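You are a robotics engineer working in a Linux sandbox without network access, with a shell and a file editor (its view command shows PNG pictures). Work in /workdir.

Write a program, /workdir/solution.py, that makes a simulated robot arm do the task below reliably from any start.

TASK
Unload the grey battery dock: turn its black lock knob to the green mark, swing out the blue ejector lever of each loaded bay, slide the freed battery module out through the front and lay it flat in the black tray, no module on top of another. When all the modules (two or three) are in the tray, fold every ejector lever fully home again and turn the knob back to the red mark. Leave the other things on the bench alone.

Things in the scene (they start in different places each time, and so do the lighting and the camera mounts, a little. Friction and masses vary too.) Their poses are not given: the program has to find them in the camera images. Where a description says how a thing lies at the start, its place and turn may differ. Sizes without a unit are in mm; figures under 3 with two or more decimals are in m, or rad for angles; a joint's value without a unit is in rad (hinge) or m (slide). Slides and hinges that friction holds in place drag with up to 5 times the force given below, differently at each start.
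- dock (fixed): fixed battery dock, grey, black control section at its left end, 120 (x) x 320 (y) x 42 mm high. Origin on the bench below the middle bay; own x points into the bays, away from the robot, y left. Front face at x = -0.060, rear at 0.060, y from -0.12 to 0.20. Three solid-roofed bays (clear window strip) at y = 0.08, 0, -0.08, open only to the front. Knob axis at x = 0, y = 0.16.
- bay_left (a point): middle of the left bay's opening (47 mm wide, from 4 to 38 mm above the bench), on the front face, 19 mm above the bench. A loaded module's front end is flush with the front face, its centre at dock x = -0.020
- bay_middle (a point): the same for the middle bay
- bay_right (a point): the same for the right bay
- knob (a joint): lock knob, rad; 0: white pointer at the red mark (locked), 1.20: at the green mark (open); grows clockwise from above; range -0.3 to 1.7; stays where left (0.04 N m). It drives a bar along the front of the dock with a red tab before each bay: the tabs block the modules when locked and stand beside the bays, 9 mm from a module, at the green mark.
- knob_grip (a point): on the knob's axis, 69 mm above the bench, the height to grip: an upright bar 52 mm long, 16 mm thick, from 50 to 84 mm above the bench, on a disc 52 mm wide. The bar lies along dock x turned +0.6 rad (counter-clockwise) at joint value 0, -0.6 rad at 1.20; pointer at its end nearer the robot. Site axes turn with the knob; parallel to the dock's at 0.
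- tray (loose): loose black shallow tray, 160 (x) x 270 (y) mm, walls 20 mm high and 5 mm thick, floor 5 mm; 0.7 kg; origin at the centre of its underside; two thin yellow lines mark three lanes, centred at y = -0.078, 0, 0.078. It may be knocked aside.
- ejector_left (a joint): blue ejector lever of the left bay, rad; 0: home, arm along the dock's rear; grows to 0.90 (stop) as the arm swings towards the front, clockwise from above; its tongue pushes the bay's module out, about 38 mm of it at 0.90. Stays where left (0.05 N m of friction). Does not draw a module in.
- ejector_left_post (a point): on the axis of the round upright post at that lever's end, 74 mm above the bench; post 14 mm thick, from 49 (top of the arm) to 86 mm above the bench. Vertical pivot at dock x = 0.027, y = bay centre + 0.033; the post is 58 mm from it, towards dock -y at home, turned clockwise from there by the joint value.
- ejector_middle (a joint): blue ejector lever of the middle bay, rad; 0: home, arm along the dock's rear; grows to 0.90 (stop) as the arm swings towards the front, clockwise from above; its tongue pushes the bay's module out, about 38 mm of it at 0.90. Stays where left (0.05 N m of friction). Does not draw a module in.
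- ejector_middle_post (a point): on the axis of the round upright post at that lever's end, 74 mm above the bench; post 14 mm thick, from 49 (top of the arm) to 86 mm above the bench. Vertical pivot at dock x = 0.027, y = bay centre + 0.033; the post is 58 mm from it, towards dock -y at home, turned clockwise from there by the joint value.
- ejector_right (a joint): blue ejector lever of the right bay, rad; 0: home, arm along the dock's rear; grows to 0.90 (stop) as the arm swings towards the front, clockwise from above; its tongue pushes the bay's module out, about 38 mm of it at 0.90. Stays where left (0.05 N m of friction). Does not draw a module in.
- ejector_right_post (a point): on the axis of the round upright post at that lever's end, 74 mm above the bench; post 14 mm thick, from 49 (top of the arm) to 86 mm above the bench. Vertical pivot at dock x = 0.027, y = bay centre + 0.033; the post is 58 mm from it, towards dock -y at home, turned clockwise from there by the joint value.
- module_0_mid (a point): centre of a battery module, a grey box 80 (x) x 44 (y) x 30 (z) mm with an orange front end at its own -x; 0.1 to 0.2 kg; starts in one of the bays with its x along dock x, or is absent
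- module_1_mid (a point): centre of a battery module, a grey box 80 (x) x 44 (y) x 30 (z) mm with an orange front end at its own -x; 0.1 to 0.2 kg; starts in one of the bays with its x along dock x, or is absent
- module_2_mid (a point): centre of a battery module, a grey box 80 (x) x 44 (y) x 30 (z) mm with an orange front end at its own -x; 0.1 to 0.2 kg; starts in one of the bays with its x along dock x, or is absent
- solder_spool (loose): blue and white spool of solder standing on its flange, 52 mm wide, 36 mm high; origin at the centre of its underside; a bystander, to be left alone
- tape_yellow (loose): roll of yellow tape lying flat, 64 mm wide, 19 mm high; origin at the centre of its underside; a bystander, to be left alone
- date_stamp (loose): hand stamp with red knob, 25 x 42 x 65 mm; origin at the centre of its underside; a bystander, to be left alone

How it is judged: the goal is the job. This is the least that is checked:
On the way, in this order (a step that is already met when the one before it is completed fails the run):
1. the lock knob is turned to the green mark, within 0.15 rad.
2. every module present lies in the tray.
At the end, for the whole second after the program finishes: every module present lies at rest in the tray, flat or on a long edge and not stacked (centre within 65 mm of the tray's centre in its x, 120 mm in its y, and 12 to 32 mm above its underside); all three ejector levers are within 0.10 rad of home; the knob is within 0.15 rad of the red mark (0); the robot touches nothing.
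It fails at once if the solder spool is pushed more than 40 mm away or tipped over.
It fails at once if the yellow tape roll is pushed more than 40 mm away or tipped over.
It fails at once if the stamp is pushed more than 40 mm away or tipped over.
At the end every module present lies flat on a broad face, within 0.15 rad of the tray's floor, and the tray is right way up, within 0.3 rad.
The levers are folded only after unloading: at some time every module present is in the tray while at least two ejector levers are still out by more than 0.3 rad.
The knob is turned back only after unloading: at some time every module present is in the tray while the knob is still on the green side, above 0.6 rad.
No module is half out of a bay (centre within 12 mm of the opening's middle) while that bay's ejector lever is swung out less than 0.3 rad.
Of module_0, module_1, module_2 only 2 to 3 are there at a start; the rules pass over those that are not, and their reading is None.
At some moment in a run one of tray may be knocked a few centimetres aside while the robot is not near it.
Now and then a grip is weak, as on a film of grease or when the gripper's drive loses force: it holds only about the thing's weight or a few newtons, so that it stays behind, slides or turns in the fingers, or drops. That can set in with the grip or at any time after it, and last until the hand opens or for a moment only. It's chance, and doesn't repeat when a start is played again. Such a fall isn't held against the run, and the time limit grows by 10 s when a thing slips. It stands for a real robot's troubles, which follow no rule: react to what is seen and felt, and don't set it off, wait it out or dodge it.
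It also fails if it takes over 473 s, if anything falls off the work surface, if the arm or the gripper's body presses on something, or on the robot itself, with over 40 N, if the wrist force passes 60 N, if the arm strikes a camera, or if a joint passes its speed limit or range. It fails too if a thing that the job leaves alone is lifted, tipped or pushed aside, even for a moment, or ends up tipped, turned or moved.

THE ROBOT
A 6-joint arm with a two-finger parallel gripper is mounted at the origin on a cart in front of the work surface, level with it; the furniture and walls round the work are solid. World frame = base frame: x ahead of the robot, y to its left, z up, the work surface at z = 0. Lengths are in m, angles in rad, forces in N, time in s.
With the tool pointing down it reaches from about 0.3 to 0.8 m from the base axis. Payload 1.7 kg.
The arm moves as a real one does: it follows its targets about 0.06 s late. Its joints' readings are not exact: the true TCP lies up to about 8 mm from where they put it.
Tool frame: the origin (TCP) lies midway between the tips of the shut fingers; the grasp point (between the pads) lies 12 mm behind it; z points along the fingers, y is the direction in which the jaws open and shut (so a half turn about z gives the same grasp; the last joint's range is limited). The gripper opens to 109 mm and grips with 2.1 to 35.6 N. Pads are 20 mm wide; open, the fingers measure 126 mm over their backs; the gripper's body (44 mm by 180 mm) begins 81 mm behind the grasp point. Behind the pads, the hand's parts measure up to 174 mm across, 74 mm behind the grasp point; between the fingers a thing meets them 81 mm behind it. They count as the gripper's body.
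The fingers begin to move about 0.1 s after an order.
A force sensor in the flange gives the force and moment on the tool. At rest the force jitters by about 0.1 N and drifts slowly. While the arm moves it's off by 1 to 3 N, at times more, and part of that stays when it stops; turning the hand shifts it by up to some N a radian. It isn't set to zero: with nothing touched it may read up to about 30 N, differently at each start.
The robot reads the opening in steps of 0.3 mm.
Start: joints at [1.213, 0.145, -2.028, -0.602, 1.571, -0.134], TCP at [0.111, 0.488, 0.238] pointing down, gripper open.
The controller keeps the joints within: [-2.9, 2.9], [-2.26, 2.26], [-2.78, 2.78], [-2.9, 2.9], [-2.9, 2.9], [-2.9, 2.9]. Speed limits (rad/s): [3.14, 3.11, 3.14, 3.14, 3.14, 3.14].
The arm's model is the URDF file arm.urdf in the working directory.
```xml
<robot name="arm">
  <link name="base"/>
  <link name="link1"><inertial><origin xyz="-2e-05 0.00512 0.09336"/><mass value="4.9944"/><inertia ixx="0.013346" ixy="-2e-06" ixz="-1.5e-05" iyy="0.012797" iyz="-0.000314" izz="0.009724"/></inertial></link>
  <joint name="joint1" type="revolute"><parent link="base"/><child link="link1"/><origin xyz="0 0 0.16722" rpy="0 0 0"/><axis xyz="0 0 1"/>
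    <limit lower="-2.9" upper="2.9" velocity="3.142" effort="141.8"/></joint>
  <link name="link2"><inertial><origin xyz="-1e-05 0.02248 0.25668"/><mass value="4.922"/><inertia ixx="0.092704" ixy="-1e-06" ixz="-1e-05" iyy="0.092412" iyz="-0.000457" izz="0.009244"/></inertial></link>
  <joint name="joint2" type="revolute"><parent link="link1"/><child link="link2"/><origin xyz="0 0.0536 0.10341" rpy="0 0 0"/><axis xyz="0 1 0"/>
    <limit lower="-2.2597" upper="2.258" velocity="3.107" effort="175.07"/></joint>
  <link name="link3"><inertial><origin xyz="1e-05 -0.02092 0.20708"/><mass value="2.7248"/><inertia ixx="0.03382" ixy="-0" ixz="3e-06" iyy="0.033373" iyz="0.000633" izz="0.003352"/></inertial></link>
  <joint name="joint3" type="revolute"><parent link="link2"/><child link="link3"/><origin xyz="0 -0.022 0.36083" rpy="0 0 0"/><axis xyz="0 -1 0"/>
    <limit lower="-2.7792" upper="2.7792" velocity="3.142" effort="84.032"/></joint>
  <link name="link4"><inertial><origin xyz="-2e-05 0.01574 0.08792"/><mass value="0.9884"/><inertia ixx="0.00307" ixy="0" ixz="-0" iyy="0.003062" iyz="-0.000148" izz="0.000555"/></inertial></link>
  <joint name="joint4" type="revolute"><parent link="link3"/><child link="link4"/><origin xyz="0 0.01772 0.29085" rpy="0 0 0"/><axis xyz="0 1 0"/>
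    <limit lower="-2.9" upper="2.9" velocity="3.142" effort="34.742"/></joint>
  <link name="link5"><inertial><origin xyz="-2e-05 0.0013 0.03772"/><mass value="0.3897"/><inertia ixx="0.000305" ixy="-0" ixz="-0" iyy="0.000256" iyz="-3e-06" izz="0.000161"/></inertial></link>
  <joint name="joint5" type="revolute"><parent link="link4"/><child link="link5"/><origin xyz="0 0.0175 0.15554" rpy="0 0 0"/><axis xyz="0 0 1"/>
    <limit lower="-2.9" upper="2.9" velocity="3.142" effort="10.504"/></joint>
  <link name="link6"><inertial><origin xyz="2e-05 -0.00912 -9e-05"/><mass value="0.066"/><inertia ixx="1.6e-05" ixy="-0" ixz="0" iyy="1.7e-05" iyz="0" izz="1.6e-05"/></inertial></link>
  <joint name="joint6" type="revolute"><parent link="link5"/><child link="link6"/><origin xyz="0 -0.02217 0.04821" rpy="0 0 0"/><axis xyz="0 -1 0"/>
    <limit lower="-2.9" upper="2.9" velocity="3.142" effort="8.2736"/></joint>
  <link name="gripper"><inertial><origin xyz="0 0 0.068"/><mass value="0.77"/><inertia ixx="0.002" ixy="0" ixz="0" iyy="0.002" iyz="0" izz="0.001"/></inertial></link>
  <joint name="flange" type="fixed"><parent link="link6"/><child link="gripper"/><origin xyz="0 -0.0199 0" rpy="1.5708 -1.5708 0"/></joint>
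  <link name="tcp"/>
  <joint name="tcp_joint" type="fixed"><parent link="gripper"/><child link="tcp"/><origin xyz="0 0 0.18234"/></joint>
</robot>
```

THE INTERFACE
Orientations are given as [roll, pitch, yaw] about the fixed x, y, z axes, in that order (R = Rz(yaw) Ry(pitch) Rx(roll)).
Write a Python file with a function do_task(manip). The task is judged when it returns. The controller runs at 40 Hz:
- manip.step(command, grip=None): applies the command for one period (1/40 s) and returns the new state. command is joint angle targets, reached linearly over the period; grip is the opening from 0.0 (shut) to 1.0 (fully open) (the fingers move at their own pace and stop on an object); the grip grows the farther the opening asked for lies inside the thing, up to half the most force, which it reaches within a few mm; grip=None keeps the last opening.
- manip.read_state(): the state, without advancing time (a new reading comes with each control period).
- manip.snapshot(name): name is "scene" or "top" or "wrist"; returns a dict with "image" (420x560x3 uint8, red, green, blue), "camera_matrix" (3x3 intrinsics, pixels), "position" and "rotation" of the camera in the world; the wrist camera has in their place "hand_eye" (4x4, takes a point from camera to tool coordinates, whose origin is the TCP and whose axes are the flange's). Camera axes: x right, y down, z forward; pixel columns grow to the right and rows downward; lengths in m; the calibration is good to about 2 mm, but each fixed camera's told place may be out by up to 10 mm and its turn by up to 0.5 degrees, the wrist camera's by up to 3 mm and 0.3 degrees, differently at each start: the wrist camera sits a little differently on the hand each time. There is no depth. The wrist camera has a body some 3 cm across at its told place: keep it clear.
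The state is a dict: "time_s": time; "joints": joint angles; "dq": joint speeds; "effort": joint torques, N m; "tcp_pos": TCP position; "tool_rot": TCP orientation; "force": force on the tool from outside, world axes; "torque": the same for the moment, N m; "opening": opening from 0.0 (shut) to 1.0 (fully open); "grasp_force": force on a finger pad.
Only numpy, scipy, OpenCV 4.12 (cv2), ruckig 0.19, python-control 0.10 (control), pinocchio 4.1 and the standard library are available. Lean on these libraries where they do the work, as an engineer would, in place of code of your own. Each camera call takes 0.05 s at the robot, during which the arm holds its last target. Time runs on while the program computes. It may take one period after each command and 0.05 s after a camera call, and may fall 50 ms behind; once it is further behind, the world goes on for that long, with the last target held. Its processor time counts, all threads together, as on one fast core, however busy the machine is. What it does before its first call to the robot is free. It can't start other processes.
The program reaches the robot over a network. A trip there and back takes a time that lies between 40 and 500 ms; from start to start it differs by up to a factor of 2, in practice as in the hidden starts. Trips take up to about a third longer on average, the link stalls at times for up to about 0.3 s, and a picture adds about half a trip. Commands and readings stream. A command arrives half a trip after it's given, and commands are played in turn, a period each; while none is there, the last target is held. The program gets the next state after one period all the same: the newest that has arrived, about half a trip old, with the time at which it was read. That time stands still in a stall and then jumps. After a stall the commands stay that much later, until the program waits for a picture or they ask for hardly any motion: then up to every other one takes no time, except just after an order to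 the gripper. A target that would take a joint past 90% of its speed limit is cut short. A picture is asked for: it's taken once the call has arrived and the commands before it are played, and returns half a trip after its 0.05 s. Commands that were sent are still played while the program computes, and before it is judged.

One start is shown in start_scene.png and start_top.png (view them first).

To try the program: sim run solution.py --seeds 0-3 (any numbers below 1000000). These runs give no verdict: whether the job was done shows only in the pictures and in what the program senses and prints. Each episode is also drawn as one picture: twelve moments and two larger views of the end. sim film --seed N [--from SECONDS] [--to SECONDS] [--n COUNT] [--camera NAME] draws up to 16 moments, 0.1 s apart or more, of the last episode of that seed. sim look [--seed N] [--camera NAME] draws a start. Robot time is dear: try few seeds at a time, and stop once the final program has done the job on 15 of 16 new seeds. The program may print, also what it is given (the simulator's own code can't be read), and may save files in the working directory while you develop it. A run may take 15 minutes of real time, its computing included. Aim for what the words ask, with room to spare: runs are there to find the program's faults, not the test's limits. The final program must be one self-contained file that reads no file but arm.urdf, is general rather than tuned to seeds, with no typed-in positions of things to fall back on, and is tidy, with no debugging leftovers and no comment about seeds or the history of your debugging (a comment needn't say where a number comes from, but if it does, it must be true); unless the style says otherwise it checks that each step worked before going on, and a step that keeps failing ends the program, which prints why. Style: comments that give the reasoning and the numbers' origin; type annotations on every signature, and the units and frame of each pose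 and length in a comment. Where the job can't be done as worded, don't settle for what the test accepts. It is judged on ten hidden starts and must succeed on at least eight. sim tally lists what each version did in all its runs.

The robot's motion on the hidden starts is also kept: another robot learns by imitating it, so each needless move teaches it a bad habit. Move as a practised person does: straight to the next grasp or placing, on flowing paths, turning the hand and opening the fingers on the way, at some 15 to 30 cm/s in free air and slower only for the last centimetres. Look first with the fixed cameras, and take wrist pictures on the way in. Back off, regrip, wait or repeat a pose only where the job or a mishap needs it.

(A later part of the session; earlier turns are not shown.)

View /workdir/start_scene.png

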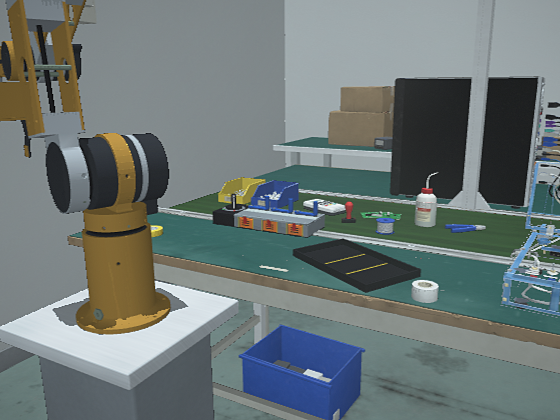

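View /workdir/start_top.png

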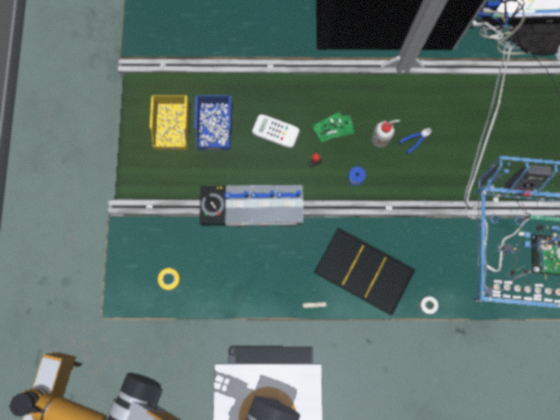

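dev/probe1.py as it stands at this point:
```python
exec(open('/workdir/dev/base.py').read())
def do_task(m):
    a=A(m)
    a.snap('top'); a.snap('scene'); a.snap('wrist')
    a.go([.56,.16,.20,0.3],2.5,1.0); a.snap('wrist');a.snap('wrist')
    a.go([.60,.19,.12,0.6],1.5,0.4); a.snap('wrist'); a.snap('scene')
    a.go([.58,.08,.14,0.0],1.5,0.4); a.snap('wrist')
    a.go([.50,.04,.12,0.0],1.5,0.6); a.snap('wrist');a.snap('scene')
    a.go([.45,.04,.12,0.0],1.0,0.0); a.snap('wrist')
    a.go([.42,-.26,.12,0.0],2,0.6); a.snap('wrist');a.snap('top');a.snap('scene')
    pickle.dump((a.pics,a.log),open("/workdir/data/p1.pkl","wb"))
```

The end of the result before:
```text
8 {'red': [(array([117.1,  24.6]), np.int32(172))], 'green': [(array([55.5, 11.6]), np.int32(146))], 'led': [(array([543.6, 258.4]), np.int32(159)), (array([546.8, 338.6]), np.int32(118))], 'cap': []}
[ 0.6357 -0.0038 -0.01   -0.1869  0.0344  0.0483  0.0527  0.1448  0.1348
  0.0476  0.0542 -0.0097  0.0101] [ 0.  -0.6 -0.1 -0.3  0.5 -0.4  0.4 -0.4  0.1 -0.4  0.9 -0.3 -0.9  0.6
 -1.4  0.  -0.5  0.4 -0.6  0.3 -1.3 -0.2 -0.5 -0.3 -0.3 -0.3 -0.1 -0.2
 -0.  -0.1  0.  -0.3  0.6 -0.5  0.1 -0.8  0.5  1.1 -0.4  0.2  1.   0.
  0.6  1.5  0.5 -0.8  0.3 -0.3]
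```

```bash
cd /workdir; cat >> dev/an2.py <<'E'
def res3(v,mode):
    r=[]
    L=dict(red=[-v[4]*np.cos(.6),.16-v[4]*np.sin(.6),v[5]],green=[-v[4]*np.cos(.6),.16+v[4]*np.sin(.6),v[5]],l0=[v[6],v[7],v[9]],l1=[v[6],v[8],v[9]],c0=[.027,.113,v[10]],c1=[.027,.033,v[10]],
     k0=[.06,.2,.042],k1=[-.06,.2,.042],k2=[-.06,-.12,.042],k3=[.06,.12,.042],k4=[-.06,.12,.042])
    D=np.eye(4); D[:3,:3]=Rot.from_euler('xyz',[v[11],v[12],v[3]]).as_matrix(); D[:3,3]=v[:3]
    for i,o in obs.items():
        d=p[i]; H=d['hand_eye'].copy(); H[:3,3]+=s.x[:3]*1e-3
        T=np.linalg.inv(D)@fk(d['state']['joints']+np.r_[0,v[15:20]])@H
        K=d['camera_matrix']; u=proj(np.eye(3),T,np.array([L[k] for k in o])); u=u*(1+v[13]+v[14]*(u**2).sum(1,keepdims=True))*K[0,0]+K[:2,2]
        r+=list((u-np.array(list(o.values()))).ravel())
    return np.r_[r,v[13:15]*mode,v[15:20]/.01]
for mode in ([1e4,1e4],[1,1e4],[1e4,1],[1,1]):
    t=least_squares(res3,[.62,.05,0,-.2,.035,.043,.05,.14,.13,.043,.05]+[0]*9,args=(np.array(mode),)); print(t.x.round(4),t.fun.std())
# straightness
for i,(r0,r1) in ((7,(360,375)),(8,(92,102)),(10,(360,375))):
    g=p[i]['image'][r0:r1,:,0].astype(float)
    print([round(float((np.abs(np.diff(g[:,u:u+20].mean(1)))**2@np.arange(r1-r0-1))/(np.diff(g[:,u:u+20].mean(1))**2).sum()),2) for u in range(0,560,40)])
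E
python3 dev/an2.py | tail -15
```

```text
[ 0.6416 -0.0053 -0.0036 -0.1904  0.0346  0.0477  0.0529  0.1449  0.1349
  0.0465  0.0538 -0.0139 -0.0035 -0.      0.     -0.003   0.0069 -0.0035
 -0.0042  0.0033] 0.3660778133620944
[ 0.6406 -0.0046 -0.002  -0.1896  0.0346  0.0474  0.0529  0.1449  0.1349
  0.0462  0.0536 -0.0141  0.002  -0.0121  0.     -0.003   0.0055 -0.0011
 -0.0024  0.0025] 0.3587395938270291
[ 0.6418 -0.0052 -0.0037 -0.1904  0.0346  0.0476  0.0529  0.1449  0.1349
  0.0465  0.0539 -0.0137 -0.003  -0.      0.0019 -0.0029  0.0073 -0.0035
 -0.0041  0.0033] 0.36498142094947306
[ 0.6407 -0.0046 -0.0021 -0.1897  0.0346  0.0474  0.0529  0.1449  0.1349
  0.0463  0.0537 -0.014   0.0021 -0.0116  0.001  -0.003   0.0057 -0.0012
 -0.0024  0.0025] 0.35840083034078557
[7.39, 7.24, 7.13, 7.03, 6.64, 6.53, 6.42, 6.14, 5.59, 5.82, 5.73, 5.57, 5.43, 4.93]
[5.38, 5.08, 4.78, 4.14, 5.18, 4.55, 7.74, 4.81, 4.69, 3.45, 3.07, 3.55, 4.33, 2.25]
[7.45, 7.21, 7.14, 7.03, 6.85, 6.58, 6.28, 6.03, 6.1, 6.05, 5.83, 5.51, 5.42, 5.05]
```

```bash
cd /workdir; cat > dev/part1.py <<'E'
"""Unload the battery dock into the tray, then fold the levers and lock the dock again.

Units are m, rad, s and N throughout.  Frames:
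  world   the robot's base, z = 0 on the bench
  dock, tray, module, tool   as in the task description
A "pose" is [x, y, z, roll, pitch, yaw] of the TCP in the world, with the angles counted from
pointing straight down.  A "frame" is a 4x4 matrix from a thing's own coordinates to the world.
"""
from __future__ import annotations

from dataclasses import dataclass
from pathlib import Path
from typing import Any, Callable, Sequence

import cv2
import numpy as np
import pinocchio as pin
import ruckig
from scipy.optimize import least_squares

Array = np.ndarray
cv2.setNumThreads(1)

# ---- Sizes from the task description (m, rad) ----
PERIOD = 1 / 40
FULL_OPENING = 0.109
BAYS = (0.08, 0.0, -0.08)                  # dock y of the left, middle and right bay
FRONT_X, ROOF_Z, BAY_FLOOR_Z = -0.060, 0.042, 0.004   # dock frame
KNOB_Y, KNOB_TOP_Z, KNOB_THICKNESS = 0.16, 0.084, 0.016
KNOB_LOCKED, KNOB_OPEN = 0.0, 1.2
KNOB_BAR_YAW = 0.6                         # the bar's turn in the dock frame when locked
PIVOT_X, PIVOT_DY = 0.027, 0.033           # lever pivot: dock x, and y from the bay's centre
LEVER_LENGTH, LEVER_Z, LEVER_STOP = 0.058, 0.049, 0.90
POST_RADIUS, POST_TOP_Z = 0.007, 0.086
MODULE = np.array([0.080, 0.044, 0.030])
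TRAY = np.array([0.160, 0.270, 0.020])
TRAY_FLOOR_Z = 0.005
LANES = (-0.078, 0.0, 0.078)               # tray y

# ---- Sizes measured in wrist pictures (m) ----
# Centres of the dock's coloured details, dock frame.
LANDMARKS = (
    ("red", (-0.0286, 0.1405, 0.0470)),
    ("green", (-0.0286, 0.1795, 0.0470)),
    ("lamp", (0.053, 0.145, 0.0465)),
    ("lamp", (0.053, 0.135, 0.0465)),
    *(("cap", (PIVOT_X, y + PIVOT_DY, 0.0538)) for y in BAYS),
)
PAD_CENTRE = (0.0015, -0.0135)             # tool frame: y beyond the jaw's face, z
FINGER_HALF_WIDTH = 0.010                  # along tool x

# ---- Motion ----
FAST, CAREFUL, CONTACT = 0.28, 0.10, 0.07  # m/s: free air, last centimetres, pushing or pulling
ACCELERATION, JERK = 0.9, 7.0              # m/s^2, m/s^3
TURN_RADIUS = 0.15                         # m/rad: a turn is timed like a path at this radius
FORCE_LIMIT = 35.0                         # N of change; the run fails at 60
TRIES = 4                                  # of any one step


class StepFailed(Exception):
    """A step cannot be completed; the message says why."""


class Blocked(StepFailed):
    """The hand met more force than any step of the job needs."""


# ---------------------------------------------------------------- geometry

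def frame(position: Sequence[float], yaw: float = 0.0) -> Array:
    """Level frame at `position` (m), turned by `yaw` (rad), both in the parent frame."""
    return pin.SE3(pin.rpy.rpyToMatrix(0.0, 0.0, float(yaw)), np.array(position, float)).homogeneous


def apply(transform: Array, points: Any) -> Array:
    """Points (..., 3) in m, taken through a 4x4 transform."""
    return np.asarray(points, float) @ transform[:3, :3].T + transform[:3, 3]


def yaw_of(transform: Array) -> float:
    """Heading (rad) of a frame's x axis in its parent frame."""
    return float(np.arctan2(transform[1, 0], transform[0, 0]))


def nearest_turn(yaw: float, reference: float, period: float = np.pi) -> float:
    """The equivalent of `yaw`, modulo `period`, that is closest to `reference` (rad)."""
    return yaw - period * round((yaw - reference) / period)


def pose_in(parent: Array, x: float, y: float, z: float, yaw: float = 0.0, pitch: float = 0.0) -> Array:
    """World pose of a TCP whose place (m) and turn (rad) are given in the level frame `parent`."""
    return np.r_[apply(parent, (x, y, z)), 0.0, pitch, yaw_of(parent) + yaw]


def at_height(pose: Array, z: float) -> Array:
    """The same world pose at height `z` (m)."""
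    return np.r_[pose[:2], z, pose[3:]]


def post_position(bay: float, angle: float) -> Array:
    """Dock x, y (m) of the post of the lever at dock y `bay`, swung out by `angle` (rad)."""
    return np.array([PIVOT_X - LEVER_LENGTH * np.sin(angle), bay + PIVOT_DY - LEVER_LENGTH * np.cos(angle)])


# ---------------------------------------------------------------- the arm

@dataclass
class Leg:
    """A straight piece of a path."""
    pose: Array                    # where it ends
    speed: float = FAST            # m/s
    blend: float = 0.0             # the next leg sets off this far (m) before the end
    opening: float | None = None   # jaw opening (m) ordered as the leg sets off


class Arm:
    """Cartesian motion on top of the joint-target interface."""

    def __init__(self, manip: Any) -> None:
        self.model = pin.buildModelFromUrdf(str(Path("arm.urdf")))
        self.data = self.model.createData()
        self.tcp = self.model.getFrameId("tcp")
        self.manip = manip
        self.state = manip.read_state()
        self.target = np.array(self.state["joints"])   # last joint command
        self.offsets = np.zeros(6)                     # true joint angle minus reading, rad

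    def tool_frame(self, joints: Array) -> Array:
        """Frame of the tool at the true joint angles `joints` (rad)."""
        pin.framesForwardKinematics(self.model, self.data, joints)
        return self.data.oMf[self.tcp].homogeneous

    def pose(self) -> Array:
        """The world pose last commanded."""
        joints = self.target + self.offsets
        tool = self.tool_frame(joints)
        roll, pitch, yaw = pin.rpy.matrixToRpy(tool[:3, :3] * [1, -1, -1])
        # Pointing down, yaw is joint 1 minus joint 6; counting it that way keeps it unwrapped.
        return np.r_[tool[:3, 3], roll, pitch, nearest_turn(yaw, joints[0] - joints[5], 2 * np.pi)]

    def solve(self, pose: Array, start: Array) -> Array:
        """Joint command for a world pose, by Newton's method from the nearby command `start`."""
        goal = pin.SE3(pin.rpy.rpyToMatrix(*pose[3:]) * [1, -1, -1], pose[:3])
        joints = start + self.offsets
        for _ in range(20):
            pin.framesForwardKinematics(self.model, self.data, joints)
            error = pin.log6(self.data.oMf[self.tcp].actInv(goal)).vector
            if np.abs(error).max() < 1e-6:
                if (np.abs(joints) > self.model.upperPositionLimit - 0.03).any():
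                    break
                return joints - self.offsets
            jacobian = pin.computeFrameJacobian(self.model, self.data, joints, self.tcp)
            joints = joints + np.linalg.solve(jacobian, error)
        raise StepFailed(f"the pose {pose.round(3)} is out of reach")

    def step(self, joints: Array, opening: float | None = None) -> None:
        """One control period; `opening` in m."""
        self.target = joints
        self.state = self.manip.step(joints, None if opening is None else opening / FULL_OPENING)

    @staticmethod
    def profile(length: float, speed: float) -> Array:
        """Share of a leg (`length` in m) covered after each period, jerk-limited, rest to rest."""
        request, motion = ruckig.InputParameter(1), ruckig.Trajectory(1)
        request.target_position = [length]
        request.max_velocity, request.max_acceleration, request.max_jerk = [speed], [ACCELERATION], [JERK]
        ruckig.Ruckig(1).calculate(request, motion)
        times = np.arange(1, int(motion.duration / PERIOD) + 2) * PERIOD
        return np.array([motion.at_time(min(t, motion.duration))[0][0] for t in times]) / length

    def plan(self, legs: Sequence[Leg]) -> tuple[Array, dict[int, float]]:
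        """World poses, one per period, and the jaw orders by period.

        Each leg is a rest-to-rest move.  Adding them up with some overlap in time rounds the
        corners, so that the hand flows through without stopping.
        """
        start = previous = self.pose()
        pieces, orders, begin = [], {}, 0
        for leg in legs:
            change = leg.pose - previous
            length = max(np.linalg.norm(change[:3]), TURN_RADIUS * np.linalg.norm(change[3:]), 1e-5)
            share = self.profile(length, leg.speed)
            pieces.append((begin, share, change))
            if leg.opening is not None:
                orders[begin] = leg.opening
            begin += int(np.searchsorted(share, max(1 - leg.blend / length, 0.5) - 1e-9)) + 1
            previous = leg.pose
        ticks = np.arange(max(first + len(share) for first, share, _ in pieces))
        path = start + sum(np.outer(np.interp(ticks - first, np.arange(len(share)), share, left=0.0), change)
                           for first, share, change in pieces)
        return path, orders

    def move(self, *legs: Leg) -> None:
        """Follow the legs.  On too much force, retrace the last stretch and raise Blocked."""
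        path, orders = self.plan(legs)
        rest_force = self.state["force"]
        sent = [self.target]
        for tick, pose in enumerate(path):
            self.step(self.solve(pose, self.target), orders.get(tick))
            sent.append(self.target)
            if np.linalg.norm(self.state["force"] - rest_force) > FORCE_LIMIT:
                # The reading is up to a round trip old, so go back by a second of commands.
                for joints in sent[:-41:-1]:
                    self.step(joints)
                raise Blocked(f"the hand was blocked near {pose[:3].round(3)}")

    def opening(self) -> float:
        """The jaw opening last read, m."""
        return float(self.state["opening"]) * FULL_OPENING

    def grip(self) -> float:
        """Shut the jaws; returns the opening (m) at which they came to rest."""
        before, readings = self.opening(), []
        for _ in range(int(3.0 / PERIOD)):
            self.step(self.target, 0.0)
            readings.append(self.opening())
            pressing = self.state["grasp_force"] > 1.0 or readings[-1] < 0.002
            if pressing and len(readings) > 3 and np.ptp(readings[-3:]) < 0.0004 and readings[-1] < before - 0.002:
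                break
        return readings[-1]

    def release(self, opening: float) -> None:
        """Open the jaws to `opening` (m) and give them time to come clear.

        Orders are played in turn, so no reading need be awaited: the fingers start after 0.1 s
        and are several mm clear 0.15 s later.
        """
        for _ in range(int(0.25 / PERIOD)):
            self.step(self.target, opening)


# ---------------------------------------------------------------- pictures

@dataclass
class View:
    """A picture with its camera."""
    image: Array       # RGB
    matrix: Array      # intrinsics, pixels
    camera: Array      # frame of the camera
    hand: Array | None = None   # wrist pictures: mask of the pixels that the gripper covers

    def project(self, points: Any) -> Array:
        """Pixels (..., 2) of world points (..., 3) in m."""
        rays = apply(np.linalg.inv(self.camera), points) @ self.matrix.T
        return rays[..., :2] / rays[..., 2:]

    def sample(self, feature: Array, points: Array) -> Array:
        """Values of a per-pixel map at world points (rows, columns, 3); 0 outside the picture."""
        return cv2.remap(feature, self.project(points).astype(np.float32), None, cv2.INTER_LINEAR)

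    def on_plane(self, pixels: Any, z: float) -> Array:
        """World points (m) where the rays through `pixels` (n, 2) reach height `z`."""
        rays = np.c_[pixels, np.ones(len(pixels))] @ np.linalg.inv(self.matrix).T @ self.camera[:3, :3].T
        return self.camera[:3, 3] + rays * ((z - self.camera[2, 3]) / rays[:, 2:])

    def plan_view(self, feature: Array, grid: Array, size: tuple[int, int]) -> Array:
        """A per-pixel map resampled on a plane; `grid` (4x3) takes (column, row, 1) to the world."""
        homography = self.matrix @ (np.linalg.inv(self.camera) @ grid)[:3]
        return cv2.warpPerspective(feature, homography, size, flags=cv2.INTER_LINEAR | cv2.WARP_INVERSE_MAP)


def ramp(values: Array, low: float, high: float) -> Array:
    """0 at `low`, 1 at `high`, linear in between: a soft threshold."""
    return np.clip((values - low) / (high - low), 0.0, 1.0).astype(np.float32)


def colour(view: View, name: str) -> Array:
    """Per-pixel degree (0 to 1) of a colour.

    Ratios of channels are used, as shadows and the cameras' exposure scale all three alike.
    """
    red, green, blue = cv2.split(view.image.astype(np.float32) + 4.0)
    if name == "blue":
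        return ramp((blue - np.maximum(red, green)) / blue, 0.10, 0.30)
    if name == "yellow":
        return ramp((np.minimum(red, green) - blue) / np.maximum(red, green), 0.12, 0.40) * ramp(green / red, 0.6, 0.8)
    if name == "orange":
        return ramp((red - blue) / red, 0.3, 0.5) * ramp(green / red, 0.8, 0.7) * ramp((green - blue) / red, 0.08, 0.18)
    if name == "red":
        return ramp((red - green) / red, 0.3, 0.5) * ramp((green - blue) / red, 0.18, 0.08)
    brightest = np.maximum(np.maximum(red, green), blue)
    neutral = ramp((green - red) / green, 0.22, 0.10) * ramp((red - blue) / red, 0.30, 0.15)
    typical = float(np.median(brightest[::8, ::8]))
    if name == "grey":
        return neutral * ramp(brightest / typical, 0.8, 1.1)
    if name == "black":
        return neutral * ramp(brightest / typical, 1.1, 0.8)
    raise ValueError(name)


@dataclass
class Layer:
    """What a thing shows of one colour on one level."""
    colour: str
    z: float                                              # height, m
    patches: Sequence[tuple[float, float, float, float, float]]   # x, y, length, width (m, own frame), weight


def match(view: View, layers: Sequence[Layer], centre: Sequence[float], reach: float,
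          yaws: Array, cell: float, features: dict[str, Array]) -> tuple[Array, float]:
    """Best level frame of a thing within `reach` (m) of world `centre`, and its score.

    The picture is resampled on each layer's plane in cells of `cell` m, turned by each of the
    `yaws` in turn, and correlated with the layer's patches.  A patch adds its weight times the
    mean of the colour over it.
    """
    extent = np.max([(abs(x) + a / 2, abs(y) + b / 2) for layer in layers for x, y, a, b, _ in layer.patches], axis=0)
    half = np.ceil(extent / cell).astype(int) + 1
    xs, ys = (np.arange(-n, n + 1) * cell for n in half)
    kernels = []
    for layer in layers:
        kernel = np.zeros((len(ys), len(xs)), np.float32)
        for x, y, length, width, weight in layer.patches:
            cover = np.outer(ramp(width / 2 - np.abs(ys - y), -cell / 2, cell / 2),
                             ramp(length / 2 - np.abs(xs - x), -cell / 2, cell / 2))
            kernel += weight * cover / cover.sum()
        kernels.append(kernel)
    shifts = int(np.ceil(reach / cell))
    corner = -(half + shifts) * cell
    size = tuple(int(n) for n in 2 * (half + shifts) + 1)
    best_score, best = -np.inf, np.eye(4)
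    for yaw in yaws:
        turned = frame((centre[0], centre[1], 0.0), yaw)
        total = sum(cv2.matchTemplate(view.plan_view(features[layer.colour], turned @ np.array(
            [[cell, 0, corner[0]], [0, cell, corner[1]], [0, 0, layer.z], [0, 0, 1]]), size), kernel, cv2.TM_CCORR)
            for layer, kernel in zip(layers, kernels))
        _, score, _, (column, row) = cv2.minMaxLoc(total)
        if score > best_score:
            best_score, best = score, turned @ frame(((column - shifts) * cell, (row - shifts) * cell, 0.0))
    return best, best_score


def locate(view: View, layers: Sequence[Layer], centre: Sequence[float], reach: float,
           yaws: Array, cell: float) -> tuple[Array, float]:
    """`match`, repeated three times as finely round its first answer."""
    features = {layer.colour: colour(view, layer.colour) for layer in layers}
    if view.hand is not None:
        for feature in features.values():
            feature[view.hand] = 0.0
    rough, _ = match(view, layers, centre, reach, yaws, cell, features)
    finer = yaw_of(rough) + np.linspace(-0.75, 0.75, 7) * (yaws[1] - yaws[0])
    return match(view, layers, rough[:2, 3], 1.5 * cell, finer, cell / 3, features)


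# From above, the dock is a grey roof with a black end and a row of three blue levers.
DOCK_LOOK = (
    Layer("grey", ROOF_Z, [(-0.02, 0.0, 0.08, 0.24, 1.0), (0.052, 0.0, 0.016, 0.24, 0.3),
                           (-0.07, 0.0, 0.02, 0.24, -0.3), (0.07, 0.0, 0.02, 0.24, -0.3),
                           (0.0, -0.13, 0.12, 0.02, -0.2), (0.0, KNOB_Y, 0.12, 0.08, -0.5)]),
    Layer("black", ROOF_Z, [(0.0, KNOB_Y, 0.12, 0.08, 0.5)]),
    Layer("blue", LEVER_Z, [(PIVOT_X, 0.004, 0.014, 0.235, 1.5), (PIVOT_X, 0.004, 0.07, 0.235, -1.5)]),
)
# The tray is a black rectangle with two yellow lines between the lanes.
TRAY_LOOK = (
    Layer("yellow", TRAY_FLOOR_Z, [patch for y in (-0.039, 0.039)
                                   for patch in ((0.0, y, 0.14, 0.006, 1.0), (0.0, y, 0.16, 0.03, -1.0))]),
    Layer("black", TRAY[2], [patch for side in (-1, 1) for patch in (
        (side * 0.074, 0.0, 0.012, 0.27, 0.4), (side * 0.086, 0.0, 0.012, 0.27, -0.4),
        (0.0, side * 0.129, 0.16, 0.012, 0.2), (0.0, side * 0.141, 0.16, 0.012, -0.2))]),
)


def loaded_bays(view: View, dock: Array) -> list[float]:
    """Dock y (m) of the bays in which the scene camera sees a module's orange end."""
    cell = 0.002
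    ys, zs = np.arange(-80, 81) * cell, np.arange(-20, 41) * cell
    face = apply(dock, np.stack(np.broadcast_arrays(FRONT_X, ys[None, :], zs[:, None]), axis=-1))
    orange, red = (view.sample(colour(view, name), face) for name in ("orange", "red"))
    # The told camera poses may shift the face by 3 cm, so line the bays up with tabs and ends.
    window = (round(MODULE[1] / cell), round(MODULE[2] / cell))
    orange, either = cv2.blur(orange, window), cv2.blur(orange + red, window)
    columns = np.rint((np.array(BAYS) - ys[0]) / cell).astype(int)
    _, row, shift = max((either[row, columns + shift].sum(), row, shift)
                        for row in range(14, 46) for shift in range(-19, 20))
    shares = orange[row, columns + shift]
    print("orange", shares.round(2), zs[row], shift * cell)
    return [bay for bay, share in zip(BAYS, shares) if share > 0.4 * shares.max() and share > 0.1]


def blobs(mask: Array, smallest: float, largest: float, fill: float) -> Array:
    """Centres (n, 2) in pixels of the blobs within an area range that fill enough of their box."""
    _, _, stats, centres = cv2.connectedComponentsWithStats(mask)
    width, height, area = stats[1:, 2], stats[1:, 3], stats[1:, 4]
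    return centres[1:][(area > smallest) & (area < largest) & (area > fill * np.maximum(width, height) ** 2)]


def find_landmarks(view: View, dock: Array) -> tuple[Array, Array]:
    """The dock's landmarks that a wrist picture shows: dock points (n, 3) in m and pixels (n, 2)."""
    hsv = cv2.cvtColor(view.image, cv2.COLOR_RGB2HSV)
    masks = {
        "red": (colour(view, "red") > 0.5).astype(np.uint8),
        "green": cv2.inRange(hsv, (60, 90, 60), (76, 255, 255)),
        "lamp": cv2.inRange(hsv, (24, 70, 60), (36, 255, 255)),
        "cap": (colour(view, "blue") < 0.5).astype(np.uint8),   # white holes in the blue hubs
    }
    # Each landmark covers 40 to 60 mm^2; a cap that a post partly hides is not round.
    scale = (view.matrix[0, 0] / (view.camera[2, 3] - LEVER_Z)) ** 2
    found = {name: blobs(mask, 22e-6 * scale, 90e-6 * scale, 0.66 if name == "cap" else 0.3)
             for name, mask in masks.items()}
    pairs = [(index, pixel, (spot - apply(dock, point))[:2])
             for index, (name, point) in enumerate(LANDMARKS)
             for pixel, spot in zip(found[name], view.on_plane(found[name], point[2]))]
    pairs = [pair for pair in pairs if np.linalg.norm(pair[2]) < 0.04]
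    # True pairings all show about the same shift from where the landmark was expected.
    best: dict[int, Array] = {}
    best_votes = 0.0
    for _, _, shift in pairs:
        near = sorted(((float(np.linalg.norm(other - shift)), index, pixel) for index, pixel, other in pairs),
                      key=lambda item: -item[0])
        agreeing = {index: (gap, pixel) for gap, index, pixel in near if gap < 0.008}
        votes = sum(1 - 50 * gap for gap, _ in agreeing.values())
        if votes > best_votes:
            best_votes, best = votes, {index: pixel for index, (_, pixel) in agreeing.items()}
    return (np.array([LANDMARKS[index][1] for index in best]).reshape(-1, 3),
            np.array(list(best.values())).reshape(-1, 2))


def find_pads(view: View, tool: Array, opening: float) -> tuple[Array, Array]:
    """The finger pads that a wrist picture shows: tool points (n, 3) in m and pixels (n, 2)."""
    mask = cv2.inRange(cv2.cvtColor(view.image, cv2.COLOR_RGB2HSV), (11, 90, 40), (23, 255, 255))
    centres = blobs(cv2.morphologyEx(mask, cv2.MORPH_OPEN, np.ones((3, 3))), 500, 1600, 0.1)
    pads = np.array([(0.0, side * (opening / 2 + PAD_CENTRE[0]), PAD_CENTRE[1]) for side in (-1, 1)])
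    gaps = np.linalg.norm(view.project(apply(tool, pads))[:, None] - centres, axis=2)
    pad_index, blob_index = np.nonzero(gaps < 16)   # pixels: twice what the mount may be out by
    return pads[pad_index], centres[blob_index]


def knob_angle(view: View, dock: Array) -> float:
    """The knob's joint value (rad): where a white streak lies on top of the bar."""
    angles = np.arange(-0.3, 1.7, 0.005)
    brightness = view.image.min(axis=2).astype(np.float32)
    heading = (KNOB_BAR_YAW - angles)[:, None] + np.pi
    along = np.linspace(0.008, 0.024, 12)

    def streak(side: float) -> Array:
        """Mean brightness along a line `side` m beside the bar's middle, for each angle."""
        x = along * np.cos(heading) - side * np.sin(heading)
        y = along * np.sin(heading) + side * np.cos(heading) + KNOB_Y
        return view.sample(brightness, apply(dock, np.stack([x, y, np.full_like(x, KNOB_TOP_Z)], -1))).mean(axis=1)

    contrast = (streak(-0.001) + streak(0.001)) / 2 - np.maximum(streak(-0.0045), streak(0.0045))
    if contrast.max() < 25:
        raise StepFailed("the knob's pointer cannot be seen")
    return float(angles[contrast > 0.8 * contrast.max()].mean())


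def lever_angle(view: View, dock: Array, bay: float) -> float:
    """The joint value (rad) of the lever at dock y `bay`: where its arm and post show blue."""
    angles = np.arange(-0.2, 1.1, 0.005)[:, None]
    # Points on the lever (m along it, across it, height): both edges of the arm, the post's rim.
    ring = np.linspace(0, 2 * np.pi, 16, endpoint=False)
    along = np.r_[np.tile(np.linspace(0.015, 0.05, 8), 2), LEVER_LENGTH + 0.006 * np.cos(ring)]
    across = np.r_[np.repeat([-0.005, 0.005], 8), 0.006 * np.sin(ring)]
    height = np.repeat([LEVER_Z, POST_TOP_Z], 16)
    x = PIVOT_X - along * np.sin(angles) + across * np.cos(angles)
    y = bay + PIVOT_DY - along * np.cos(angles) - across * np.sin(angles)
    points = apply(dock, np.stack(np.broadcast_arrays(x, y, height), axis=-1))
    share = view.sample(colour(view, "blue"), points).mean(axis=1)
    if share.max() < 0.4:
        raise StepFailed(f"the lever at dock y = {bay:+.2f} cannot be seen")
    return float(angles[share > 0.95 * share.max()].mean())


# ---------------------------------------------------------------- calibration

class Eyes:
    """The cameras, and the dock's frame together with the robot's own errors as seen by them.

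    A module has 1.5 mm of play in its bay, yet the joint readings put the TCP up to 8 mm out and
    the wrist camera sits up to 3 mm from its told place.  So all wrist sightings of the dock and
    of the finger pads go into one least-squares fit of the dock's place, the joint offsets and
    the camera's mount.
    """

    # Prior spreads: dock x, y (m), yaw; offsets of joints 2 to 6; mount shift (m) and turn.
    SPREAD = np.r_[0.03, 0.03, 0.1, [0.005] * 5, [0.0017] * 3, [0.003] * 3]
    PIXEL_SPREAD = 0.5

    def __init__(self, arm: Arm) -> None:
        self.arm = arm
        self.rough_dock = self.dock = np.eye(4)    # by the top camera; by the fit
        self.errors = np.zeros(len(self.SPREAD))
        self.hand_eye = self.matrix = np.eye(4)    # as told with the wrist pictures
        # Joint readings (None for points on the tool), points (m), pixels.
        self.sightings: list[tuple[Array | None, Array, Array]] = []

    def fixed(self, name: str) -> View:
        """A picture from a fixed camera."""
        shot = self.arm.manip.snapshot(name)
        camera = pin.SE3(pin.rpy.rpyToMatrix(*shot["rotation"]), np.array(shot["position"])).homogeneous
        return View(shot["image"], shot["camera_matrix"], camera)

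    def unpack(self, errors: Array) -> tuple[Array, Array, Array]:
        """The dock's frame, the joint offsets (rad) and the camera-to-tool transform."""
        dock = self.rough_dock @ frame((errors[0], errors[1], 0.0), errors[2])
        mount = self.hand_eye.copy()
        mount[:3, :3] = pin.exp3(errors[11:14]) @ mount[:3, :3]
        mount[:3, 3] += errors[8:11]
        return dock, np.r_[0.0, errors[3:8]], mount

    def misfit(self, scaled: Array) -> Array:
        """Reprojection errors and priors, each in units of its spread."""
        dock, offsets, mount = self.unpack(scaled * self.SPREAD)
        parts = [scaled]
        for joints, points, pixels in self.sightings:
            if joints is not None:
                points = apply(np.linalg.inv(self.arm.tool_frame(joints + offsets)) @ dock, points)
            rays = (points - mount[:3, 3]) @ mount[:3, :3] @ self.matrix.T
            parts.append((rays[:, :2] / rays[:, 2:] - pixels).ravel() / self.PIXEL_SPREAD)
        return np.concatenate(parts)

    def wrist(self, at_dock: bool = False, pads_clear: bool = False) -> View:
        """A wrist picture; `at_dock` feeds it to the fit, `pads_clear` its finger pads too."""
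        shot = self.arm.manip.snapshot("wrist")
        self.arm.state = self.arm.manip.read_state()
        joints = np.array(self.arm.state["joints"])
        self.hand_eye, self.matrix = shot["hand_eye"], shot["camera_matrix"]
        tool = self.arm.tool_frame(joints + self.arm.offsets)
        view = View(shot["image"], self.matrix, tool @ self.unpack(self.errors)[2])
        if at_dock:
            self.sightings.append((joints, *find_landmarks(view, self.dock)))
            if sum(len(points) for seen_at, points, _ in self.sightings if seen_at is not None) < 4:
                raise StepFailed("the wrist camera does not find the dock's marks")
            if pads_clear:
                self.sightings.append((None, *find_pads(view, tool, self.arm.opening())))
            fit = least_squares(self.misfit, self.errors / self.SPREAD, loss="soft_l1", f_scale=2.0,
                                ftol=1e-4, max_nfev=15)
            self.errors = fit.x * self.SPREAD
            print("fit", [len(s[1]) for s in self.sightings], (self.errors*1e3).round(1), np.abs(fit.fun[14:]).max().round(1), fit.fun[14:].std().round(2))
            self.dock, self.arm.offsets, mount = self.unpack(self.errors)
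            view.camera = self.arm.tool_frame(joints + self.arm.offsets) @ mount
        return view
E
cat > dev/part2.py <<'E'


def do_task(manip: Any) -> None:
    arm = Arm(manip); eyes = Eyes(arm)
    top = eyes.fixed("top")
    dock, sc = locate(top, DOCK_LOOK, (0.55, 0), 0.3, np.arange(-0.8, 0.81, 0.1), 0.006)
    tray, st = locate(top, TRAY_LOOK, (0.5, 0), 0.5, np.arange(-np.pi/2, np.pi/2, 0.1), 0.006)
    print("dock", dock[:2,3], yaw_of(dock), sc, "tray", tray[:2,3], yaw_of(tray), st)
    eyes.rough_dock = eyes.dock = dock
    bays = loaded_bays(eyes.fixed("scene"), dock); print(bays)
    def knob(a, b, first):
        arm.move(Leg(pose_in(eyes.dock, -0.01, KNOB_Y-0.01, 0.125, KNOB_BAR_YAW - a), opening=0.05))
        v = eyes.wrist(True, first); a = knob_angle(v, eyes.dock); print("knob", a)
        g = pose_in(eyes.dock, 0, KNOB_Y, 0.060, KNOB_BAR_YAW - a)
        arm.move(Leg(at_height(g, 0.095), blend=0.015, opening=0.036), Leg(g, CAREFUL))
        print("grip", arm.grip())
        g = pose_in(eyes.dock, 0, KNOB_Y, 0.060, KNOB_BAR_YAW - b)
        arm.move(Leg(g, 0.18)); arm.release(0.036)
        return g
    g = knob(0, 1.2, True)
    arm.move(Leg(at_height(g, 0.11), blend=0.02), Leg(pose_in(eyes.dock, 0.0, 0.08, 0.14, -0.45)))
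    v = eyes.wrist(True, True); print("knob", knob_angle(v, eyes.dock), [lever_angle(v, eyes.dock, b) for b in BAYS])
    def push(bay, a, b):
        s = np.sign(b - a); n = np.array([np.cos(.45), -np.sin(.45)]); side = np.array([-np.sin(.45), -np.cos(.45)]) * 0.003
        def P(ang, gap, z): return pose_in(eyes.dock, *(post_position(bay, ang) + side + s * n * (POST_RADIUS + FINGER_HALF_WIDTH + gap)), z, -0.45)
        return [Leg(P(a, 0.008, 0.102), blend=0.01, opening=0.0), Leg(P(a, 0.008, 0.066), 0.15, blend=0.006), Leg(P(b, 0, 0.066), CONTACT), Leg(P(b, 0.005, 0.102), blend=0.012)]
    arm.move(*[l for b in bays for l in push(b, 0, 0.885)])
    tray = eyes.dock @ np.linalg.inv(dock) @ tray
    for bay, lane in zip(bays, LANES):
        arm.move(Leg(pose_in(eyes.dock, -0.07, bay, 0.11), opening=0.06))
        v = eyes.wrist(True); print("lever", lever_angle(v, eyes.dock, bay))
        g = pose_in(eyes.dock, -0.080, bay, 0.008)
        arm.move(Leg(at_height(g, 0.05), blend=0.02), Leg(g, CAREFUL))
        print("grip", arm.grip())
        out = pose_in(eyes.dock, -0.135, bay, 0.009)
        yaw = nearest_turn(yaw_of(tray), g[5]); off = 0.022
        c = apply(tray, (0, lane, 0)); put = np.r_[c[0] - off*np.cos(yaw), c[1] - off*np.sin(yaw), 0.010, 0, 0, yaw]
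        arm.move(Leg(out, 0.1, blend=0.004), Leg(at_height(out, 0.055), blend=0.015), Leg(at_height(put, 0.055)))
        v = eyes.wrist()
        arm.move(Leg(put, CAREFUL)); arm.release(0.058)
        arm.move(Leg(at_height(put, 0.11)))
        v = eyes.wrist()
    eyes.fixed("top"); eyes.fixed("scene")
    arm.move(Leg(pose_in(eyes.dock, -0.02, bays[-1], 0.13, -0.45), opening=0.0))
    v = eyes.wrist(True)
    arm.move(*[l for b in bays[::-1] for l in push(b, 0.9, 0.0)])
    g = knob(1.2, 0, False)
    arm.move(Leg(at_height(g, 0.11), blend=0.02), Leg(pose_in(eyes.dock, 0.0, 0.06, 0.16, 0.2)))
    v = eyes.wrist(True, True); print("knob", knob_angle(v, eyes.dock), [lever_angle(v, eyes.dock, b) for b in BAYS])
E
cat > dev/rec.py <<'E'


_do_task = do_task
class _Rec:
    def __init__(s, m): s.m=m; s.pics=[]; s.log=[]
    def read_state(s): return s.m.read_state()
    def step(s, q, g=None):
        st=s.m.step(q,g); s.log.append((np.array(q),g,st)); return st
    def snapshot(s, n):
        d=s.m.snapshot(n); e=dict(d); e['name']=n; e['state']=s.m.read_state(); e['tick']=len(s.log); s.pics.append(e); return d
def do_task(manip):
    import pickle, time, os
    r=_Rec(manip)
    try: _do_task(r)
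    finally:
        key="%d"%(abs(r.pics[0]['position'][0])*1e6)
        print("rec",key)
        pickle.dump((r.pics,r.log),open("/workdir/data/r_%s.pkl"%key,"wb"))
E
cat dev/part1.py dev/part2.py > dev/cur.py; cat dev/cur.py dev/rec.py > dev/run.py
cat > dev/t1.py <<'E'
import sys,time,pickle; sys.path.insert(0,'dev')
from cur import *
p,l=pickle.load(open('data/p1.pkl','rb'))
def V(d): return View(d['image'],d['camera_matrix'],pin.SE3(pin.rpy.rpyToMatrix(*d['rotation']),d['position']).homogeneous)
top=V(p[0])
for im in [p[0]['image']]+[cv2.imread(f'pics/look_{i}.png')[...,::-1] for i in range(5,17)]:
    top.image=im
    t=time.time(); dock, sc = locate(top, DOCK_LOOK, (0.55, 0), 0.3, np.arange(-0.8, 0.81, 0.1), 0.006); t1=time.time()
    tray, st = locate(top, TRAY_LOOK, (0.5, 0), 0.5, np.arange(-np.pi/2, np.pi/2, 0.1), 0.006)
    print(dock[:2,3].round(3), round(yaw_of(dock),3), round(sc,2), tray[:2,3].round(3), round(yaw_of(tray),2), round(st,2),t1-t,time.time()-t1)
    if im is p[0]['image']: D=dock; print(loaded_bays(V(p[1]),dock))
class M:
    def read_state(s): return s.d['state']
    def snapshot(s,n): return s.d
m=M(); m.d=p[0]; arm=Arm(m); e=Eyes(arm); e.rough_dock=e.dock=D
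for i in (5,7,4):
    m.d=p[i]; t=time.time(); v=e.wrist(True,True); print(time.time()-t,knob_angle(v,e.dock),[lever_angle(v,e.dock,b) for b in BAYS[:2]])
E
python3 dev/t1.py
```

```text
[ 0.645 -0.005] -0.2 2.34 [ 0.432 -0.244] -1.55 2.03 0.07730650901794434 0.07733821868896484
orange [0.67 0.63 0.  ] 0.024 -0.008
[0.08, 0.0]
[0.666 0.083] 0.2 2.33 [ 0.513 -0.207] -0.07 1.99 0.07685208320617676 0.08313560485839844
[0.646 0.011] -0.125 2.38 [ 0.501 -0.402] 0.2 1.85 0.07060956954956055 0.08208990097045898
[ 0.639 -0.001] 0.05 2.21 [ 0.459 -0.302] -0.07 1.95 0.0664668083190918 0.0948333740234375
[0.643 0.041] -0.125 2.24 [ 0.449 -0.285] -0.2 2.05 0.06799817085266113 0.08029699325561523
[0.654 0.056] -0.05 2.27 [ 0.491 -0.25 ] 0.05 2.0 0.0661778450012207 0.08025598526000977
[0.66  0.019] -0.075 2.2 [ 0.465 -0.303] 0.08 1.98 0.07003259658813477 0.08113312721252441
[0.665 0.089] -0.1 2.27 [ 0.457 -0.183] 0.1 2.17 0.06925344467163086 0.07787942886352539
[0.633 0.079] 0.15 2.24 [ 0.44  -0.281] 0.48 2.02 0.06725072860717773 0.08046650886535645
[ 0.663 -0.007] 0.1 2.21 [ 0.446 -0.27 ] 0.3 2.02 0.06898069381713867 0.09056901931762695
[0.667 0.024] -0.1 2.33 [ 0.454 -0.206] 0.45 1.94 0.0659787654876709 0.0790865421295166
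[0.614 0.024] -0.2 2.39 [ 0.397 -0.199] -0.15 1.96 0.06454920768737793 0.08182597160339355
[0.638 0.074] -0.15 2.26 [ 0.448 -0.376] 0.48 1.93 0.07889461517333984 0.0794534683227539
fit [5, 2] [ -1.5   2.   10.6 -12.2   6.4  -3.4  -0.7   0.    1.3  -1.3   3.    0.2
   1.3   0.2] 1.0 0.45
0.026503324508666992 -0.12999999999999984 [0.02500000000000019, 0.020000000000000184]
fit [5, 2, 6, 2] [ -3.4   1.5   9.5 -17.1   3.4  -1.3   1.    1.8   1.2  -1.2   4.    0.8
   0.1   0.9] 1.1 0.43
0.01788020133972168 0.015000000000000291 [0.02750000000000019, 0.0400000000000002]
fit [5, 2, 6, 2, 6, 2] [ -3.1  -0.1   6.6 -16.9   2.5  -3.2  -3.4   3.8   1.1  -1.3   3.8  -0.3
   0.8   1.6] 1.2 0.47
0.018486976623535156 -0.05499999999999977 [0.02500000000000019, 0.032500000000000195]
```

```bash
cd /workdir; cat > dev/probe2.py <<'E'

def do_task(manip):
    arm = Arm(manip); eyes = Eyes(arm)
    top = eyes.fixed("top")
    dock, sc = locate(top, DOCK_LOOK, (0.55, 0), 0.3, np.arange(-0.8, 0.81, 0.1), 0.006)
    eyes.rough_dock = eyes.dock = dock
    for k,(x,y,z,yaw) in enumerate([(-.01,.15,.125,.6),(0,.08,.14,-.45),(-.07,.08,.11,0),(-.07,-.08,.11,0),(0,.04,.2,0),(.0,.1,.13,1.6),(.0,.1,.13,-1.6),(-.04,.16,.11,0)]):
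        arm.move(Leg(pose_in(eyes.dock,x,y,z,yaw),opening=0.05+0.05*(k%2)))
        v=eyes.wrist(True,k<2)
    def touch(p0,d,n):
        arm.move(Leg(at_height(p0,0.11),opening=0.0,blend=.01),Leg(p0,0.1))
        for i in range(30): arm.step(arm.target)
        f0=arm.state['force']; d=eyes.dock[:3,:3]@np.array(d); L=[]
        for i in range(n):
            arm.step(arm.solve(p0+np.r_[d*i*0.0001,0,0,0],arm.target))
            f=-(arm.state['force']-f0)@d; P=apply(np.linalg.inv(eyes.dock),arm.tool_frame(arm.state['joints']+arm.offsets)[:3,3]); L.append((f,P,arm.state['time_s']))
            if f>3: break
        for j in range(30): arm.step(arm.target)
        print('touch',L[-1][0].round(1),(L[-1][1]*1e3).round(1),'prev',L[-3][0].round(1),'final f',-(arm.state['force']-f0)@d,'cmd',(apply(np.linalg.inv(eyes.dock),arm.pose()[:3])*1e3).round(1),'meas',(apply(np.linalg.inv(eyes.dock),arm.tool_frame(arm.state['joints']+arm.offsets)[:3,3])*1e3).round(1))
        arm.move(Leg(p0,.1,blend=.003),Leg(at_height(p0,.11)))
    touch(pose_in(eyes.dock,-.078,.16,.025),(1,0,0),160)
    touch(pose_in(eyes.dock,-.03,.218,.030),(0,-1,0),160)
    touch(pose_in(eyes.dock,-.035,.04,.055),(0,0,-1),250)
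    touch(pose_in(eyes.dock,-.09,.04,.012),(0,0,-1),250)
    touch(pose_in(eyes.dock,-.23,.08,.012),(0,0,-1),250)
E
cat dev/part1.py dev/probe2.py dev/rec.py > dev/run.py; sim run dev/run.py --seeds 0-2
```

```text
seed 0: stopped at 3.97 s: the program stopped with an error, or used up its computing time (3.97 s, 0.05 s of it while the program computed)
  peaks (forces smoothed over 0.04 s; joint_speed as a share of its limit): {'wrist_N': 0.87, 'joint_speed': 0.23}
  printed:
    Traceback (most recent call last):
      File "/workdir/dev/run.py", line 571, in do_task
        try: _do_task(r)
             ~~~~~~~~^^^
      File "/workdir/dev/run.py", line 541, in do_task
        v=eyes.wrist(True,k<2)
      File "/workdir/dev/run.py", line 523, in wrist
        raise StepFailed("the wrist camera does not find the dock's marks")
    program.StepFailed: the wrist camera does not find the dock's marks
    rec 306845
seed 1: stopped at 22.32 s: the program stopped with an error, or used up its computing time (22.32 s, 0.07 s of it while the program computed)
  peaks (forces smoothed over 0.04 s; joint_speed as a share of its limit): {'wrist_N': 34.73, 'joint_speed': 0.58}
  printed:
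    Traceback (most recent call last):
      File "/workdir/dev/run.py", line 571, in do_task
        try: _do_task(r)
             ~~~~~~~~^^^
      File "/workdir/dev/run.py", line 553, in do_task
        touch(pose_in(eyes.dock,-.078,.16,.025),(1,0,0),160)
        ~~~~~^^^^^^^^^^^^^^^^^^^^^^^^^^^^^^^^^^^^^^^^^^^^^^^
      File "/workdir/dev/run.py", line 552, in touch
        arm.move(Leg(p0,.1,blend=.003),Leg(at_height(p0,.11)))
        ~~~~~~~~^^^^^^^^^^^^^^^^^^^^^^^^^^^^^^^^^^^^^^^^^^^^^^
      File "/workdir/dev/run.py", line 205, in move
        raise Blocked(f"the hand was blocked near {pose[:3].round(3)}")
    program.Blocked: the hand was blocked near [0.529 0.203 0.046]
    fit [4, 2] [  7.4 -11.2  10.9  -6.8   4.4  -2.3   0.1   0.1   1.8   1.4   0.7  -0.6
       1.   -0.5] 2.9 1.39
    fit [4, 2, 6, 2] [  5.5 -12.   11.7 -16.3   0.8   0.7   1.4  -1.8   1.3   1.3   3.9  -0.4
      -4.2  -2.1] 1.4 0.59
    fit [4, 2, 6, 2, 5] [  6.3 -10.7  14.  -15.6   1.3  -0.4   5.2  -2.2   1.4   1.4   3.9   0.4
      -4.4  -2. ] 1.5 0.68
    fit [4, 2, 6, 2, 5, 2] [  3.9  -9.5   8.4 -19.2  -3.6   0.5  10.1   2.    1.1   0.9   3.6  -3.
      -2.3  -1.9] 1.6 0.77
    fit [4, 2, 6, 2, 5, 2, 7] [  4.2 -11.    5.5 -19.   -6.9  -7.5   6.3   5.6   1.    0.6   3.6  -5.4
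      -1.4  -1.8] 1.8 0.81
    fit [4, 2, 6, 2, 5, 2, 7, 3] [  4.2 -10.3   6.4 -19.4  -8.1 -10.6   7.5   4.    1.1   0.7   4.2  -4.1
      -4.5  -1.6] 3.6 1.01
    fit [4, 2, 6, 2, 5, 2, 7, 3, 4] [  3.9 -10.4   6.8 -19.8  -8.5  -9.9   6.5   3.7   1.    1.    4.1  -2.6
      -3.4  -1.4] 3.5 1.14
    fit [4, 2, 6, 2, 5, 2, 7, 3, 4, 5] [  4.6 -10.5   5.  -18.6  -8.1 -12.7   6.9   5.5   0.8   0.9   4.3  -2.8
      -3.3  -1.2] 4.9 1.5
    touch 3.0 [-70.4 160.3  25. ] prev 0.3 final f 25.098437419537895 cmd [-68.8 160.   25. ] meas [-70.3 160.3  24.9]
    rec 301674
seed 2: stopped at 35.43 s: the program stopped with an error, or used up its computing time (35.43 s, 0.07 s of it while the program computed)
  peaks (forces smoothed over 0.04 s; joint_speed as a share of its limit): {'wrist_N': 33.92, 'joint_speed': 0.58}
  printed:
    Traceback (most recent call last):
      File "/workdir/dev/run.py", line 571, in do_task
        try: _do_task(r)
             ~~~~~~~~^^^
      File "/workdir/dev/run.py", line 555, in do_task
        touch(pose_in(eyes.dock,-.035,.04,.055),(0,0,-1),250)
        ~~~~~^^^^^^^^^^^^^^^^^^^^^^^^^^^^^^^^^^^^^^^^^^^^^^^^
      File "/workdir/dev/run.py", line 552, in touch
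        arm.move(Leg(p0,.1,blend=.003),Leg(at_height(p0,.11)))
        ~~~~~~~~^^^^^^^^^^^^^^^^^^^^^^^^^^^^^^^^^^^^^^^^^^^^^^
      File "/workdir/dev/run.py", line 205, in move
        raise Blocked(f"the hand was blocked near {pose[:3].round(3)}")
    program.Blocked: the hand was blocked near [0.597 0.044 0.092]
    fit [4, 2] [ -5.5  -3.   13.6 -12.1   5.7  -2.4   0.4   0.    1.8  -0.9   2.2   1.5
       1.1  -1.9] 1.4 0.59
    fit [4, 2, 7, 2] [ -7.4  -3.5   8.3 -15.8   4.1  -1.8  -0.    5.8   1.8  -0.5   3.1   4.7
      -1.6  -1.7] 3.7 0.85
    fit [4, 2, 7, 2, 6] [ -9.5  -2.5   0.8 -17.4  -1.9  -6.9   4.3  16.    1.8  -0.6   3.1   2.9
      -2.1  -1.2] 2.9 0.96
    fit [4, 2, 7, 2, 6, 2] [-12.   -4.6   9.7 -23.6  -8.8  -0.4  -1.8   7.7   1.8   0.7   2.9  11.
      -0.6  -0.2] 3.9 1.27
    fit [4, 2, 7, 2, 6, 2, 7] [-10.7  -3.7   9.  -22.2 -10.   -8.1   0.    8.3   1.6   0.5   2.8   9.9
       0.7  -0.3] 4.5 1.4
    fit [4, 2, 7, 2, 6, 2, 7, 5] [-10.8  -4.2   9.  -22.1  -9.8  -5.9  -2.    8.3   1.4   1.    2.4  12.9
       2.7   0.2] 5.0 1.44
    fit [4, 2, 7, 2, 6, 2, 7, 5, 3] [-10.2  -3.4   8.  -21.5  -8.5  -7.6   1.8   9.8   1.6   0.1   2.6   7.2
       1.   -0.8] 4.3 1.67
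    fit [4, 2, 7, 2, 6, 2, 7, 5, 3, 4] [ -8.5  -3.9  10.6 -19.2  -4.4  -6.9  -0.7   6.6   1.7   0.1   2.5   7.6
       0.7  -1. ] 4.9 1.81
    touch 4.3 [-69.8 160.1  25. ] prev 0.6 final f 20.81438726285425 cmd [-68.3 160.   25. ] meas [-69.7 160.1  24.9]
    touch 3.2 [-30.  208.1  30. ] prev 1.5 final f 8.8414375680059 cmd [-30.  206.5  30. ] meas [-30.1 208.1  30.2]
    touch 3.2 [-35.   40.1  48.7] prev 0.0 final f 23.33894102065391 cmd [-35.   40.   47.3] meas [-34.9  40.1  48.6]
    rec 291453
seed 0 drawn, picture: /workdir/pics/film_5_0.png
seed 1 drawn, picture: /workdir/pics/film_5_1.png
seed 2 drawn, picture: /workdir/pics/film_5_2.png
3 run
```

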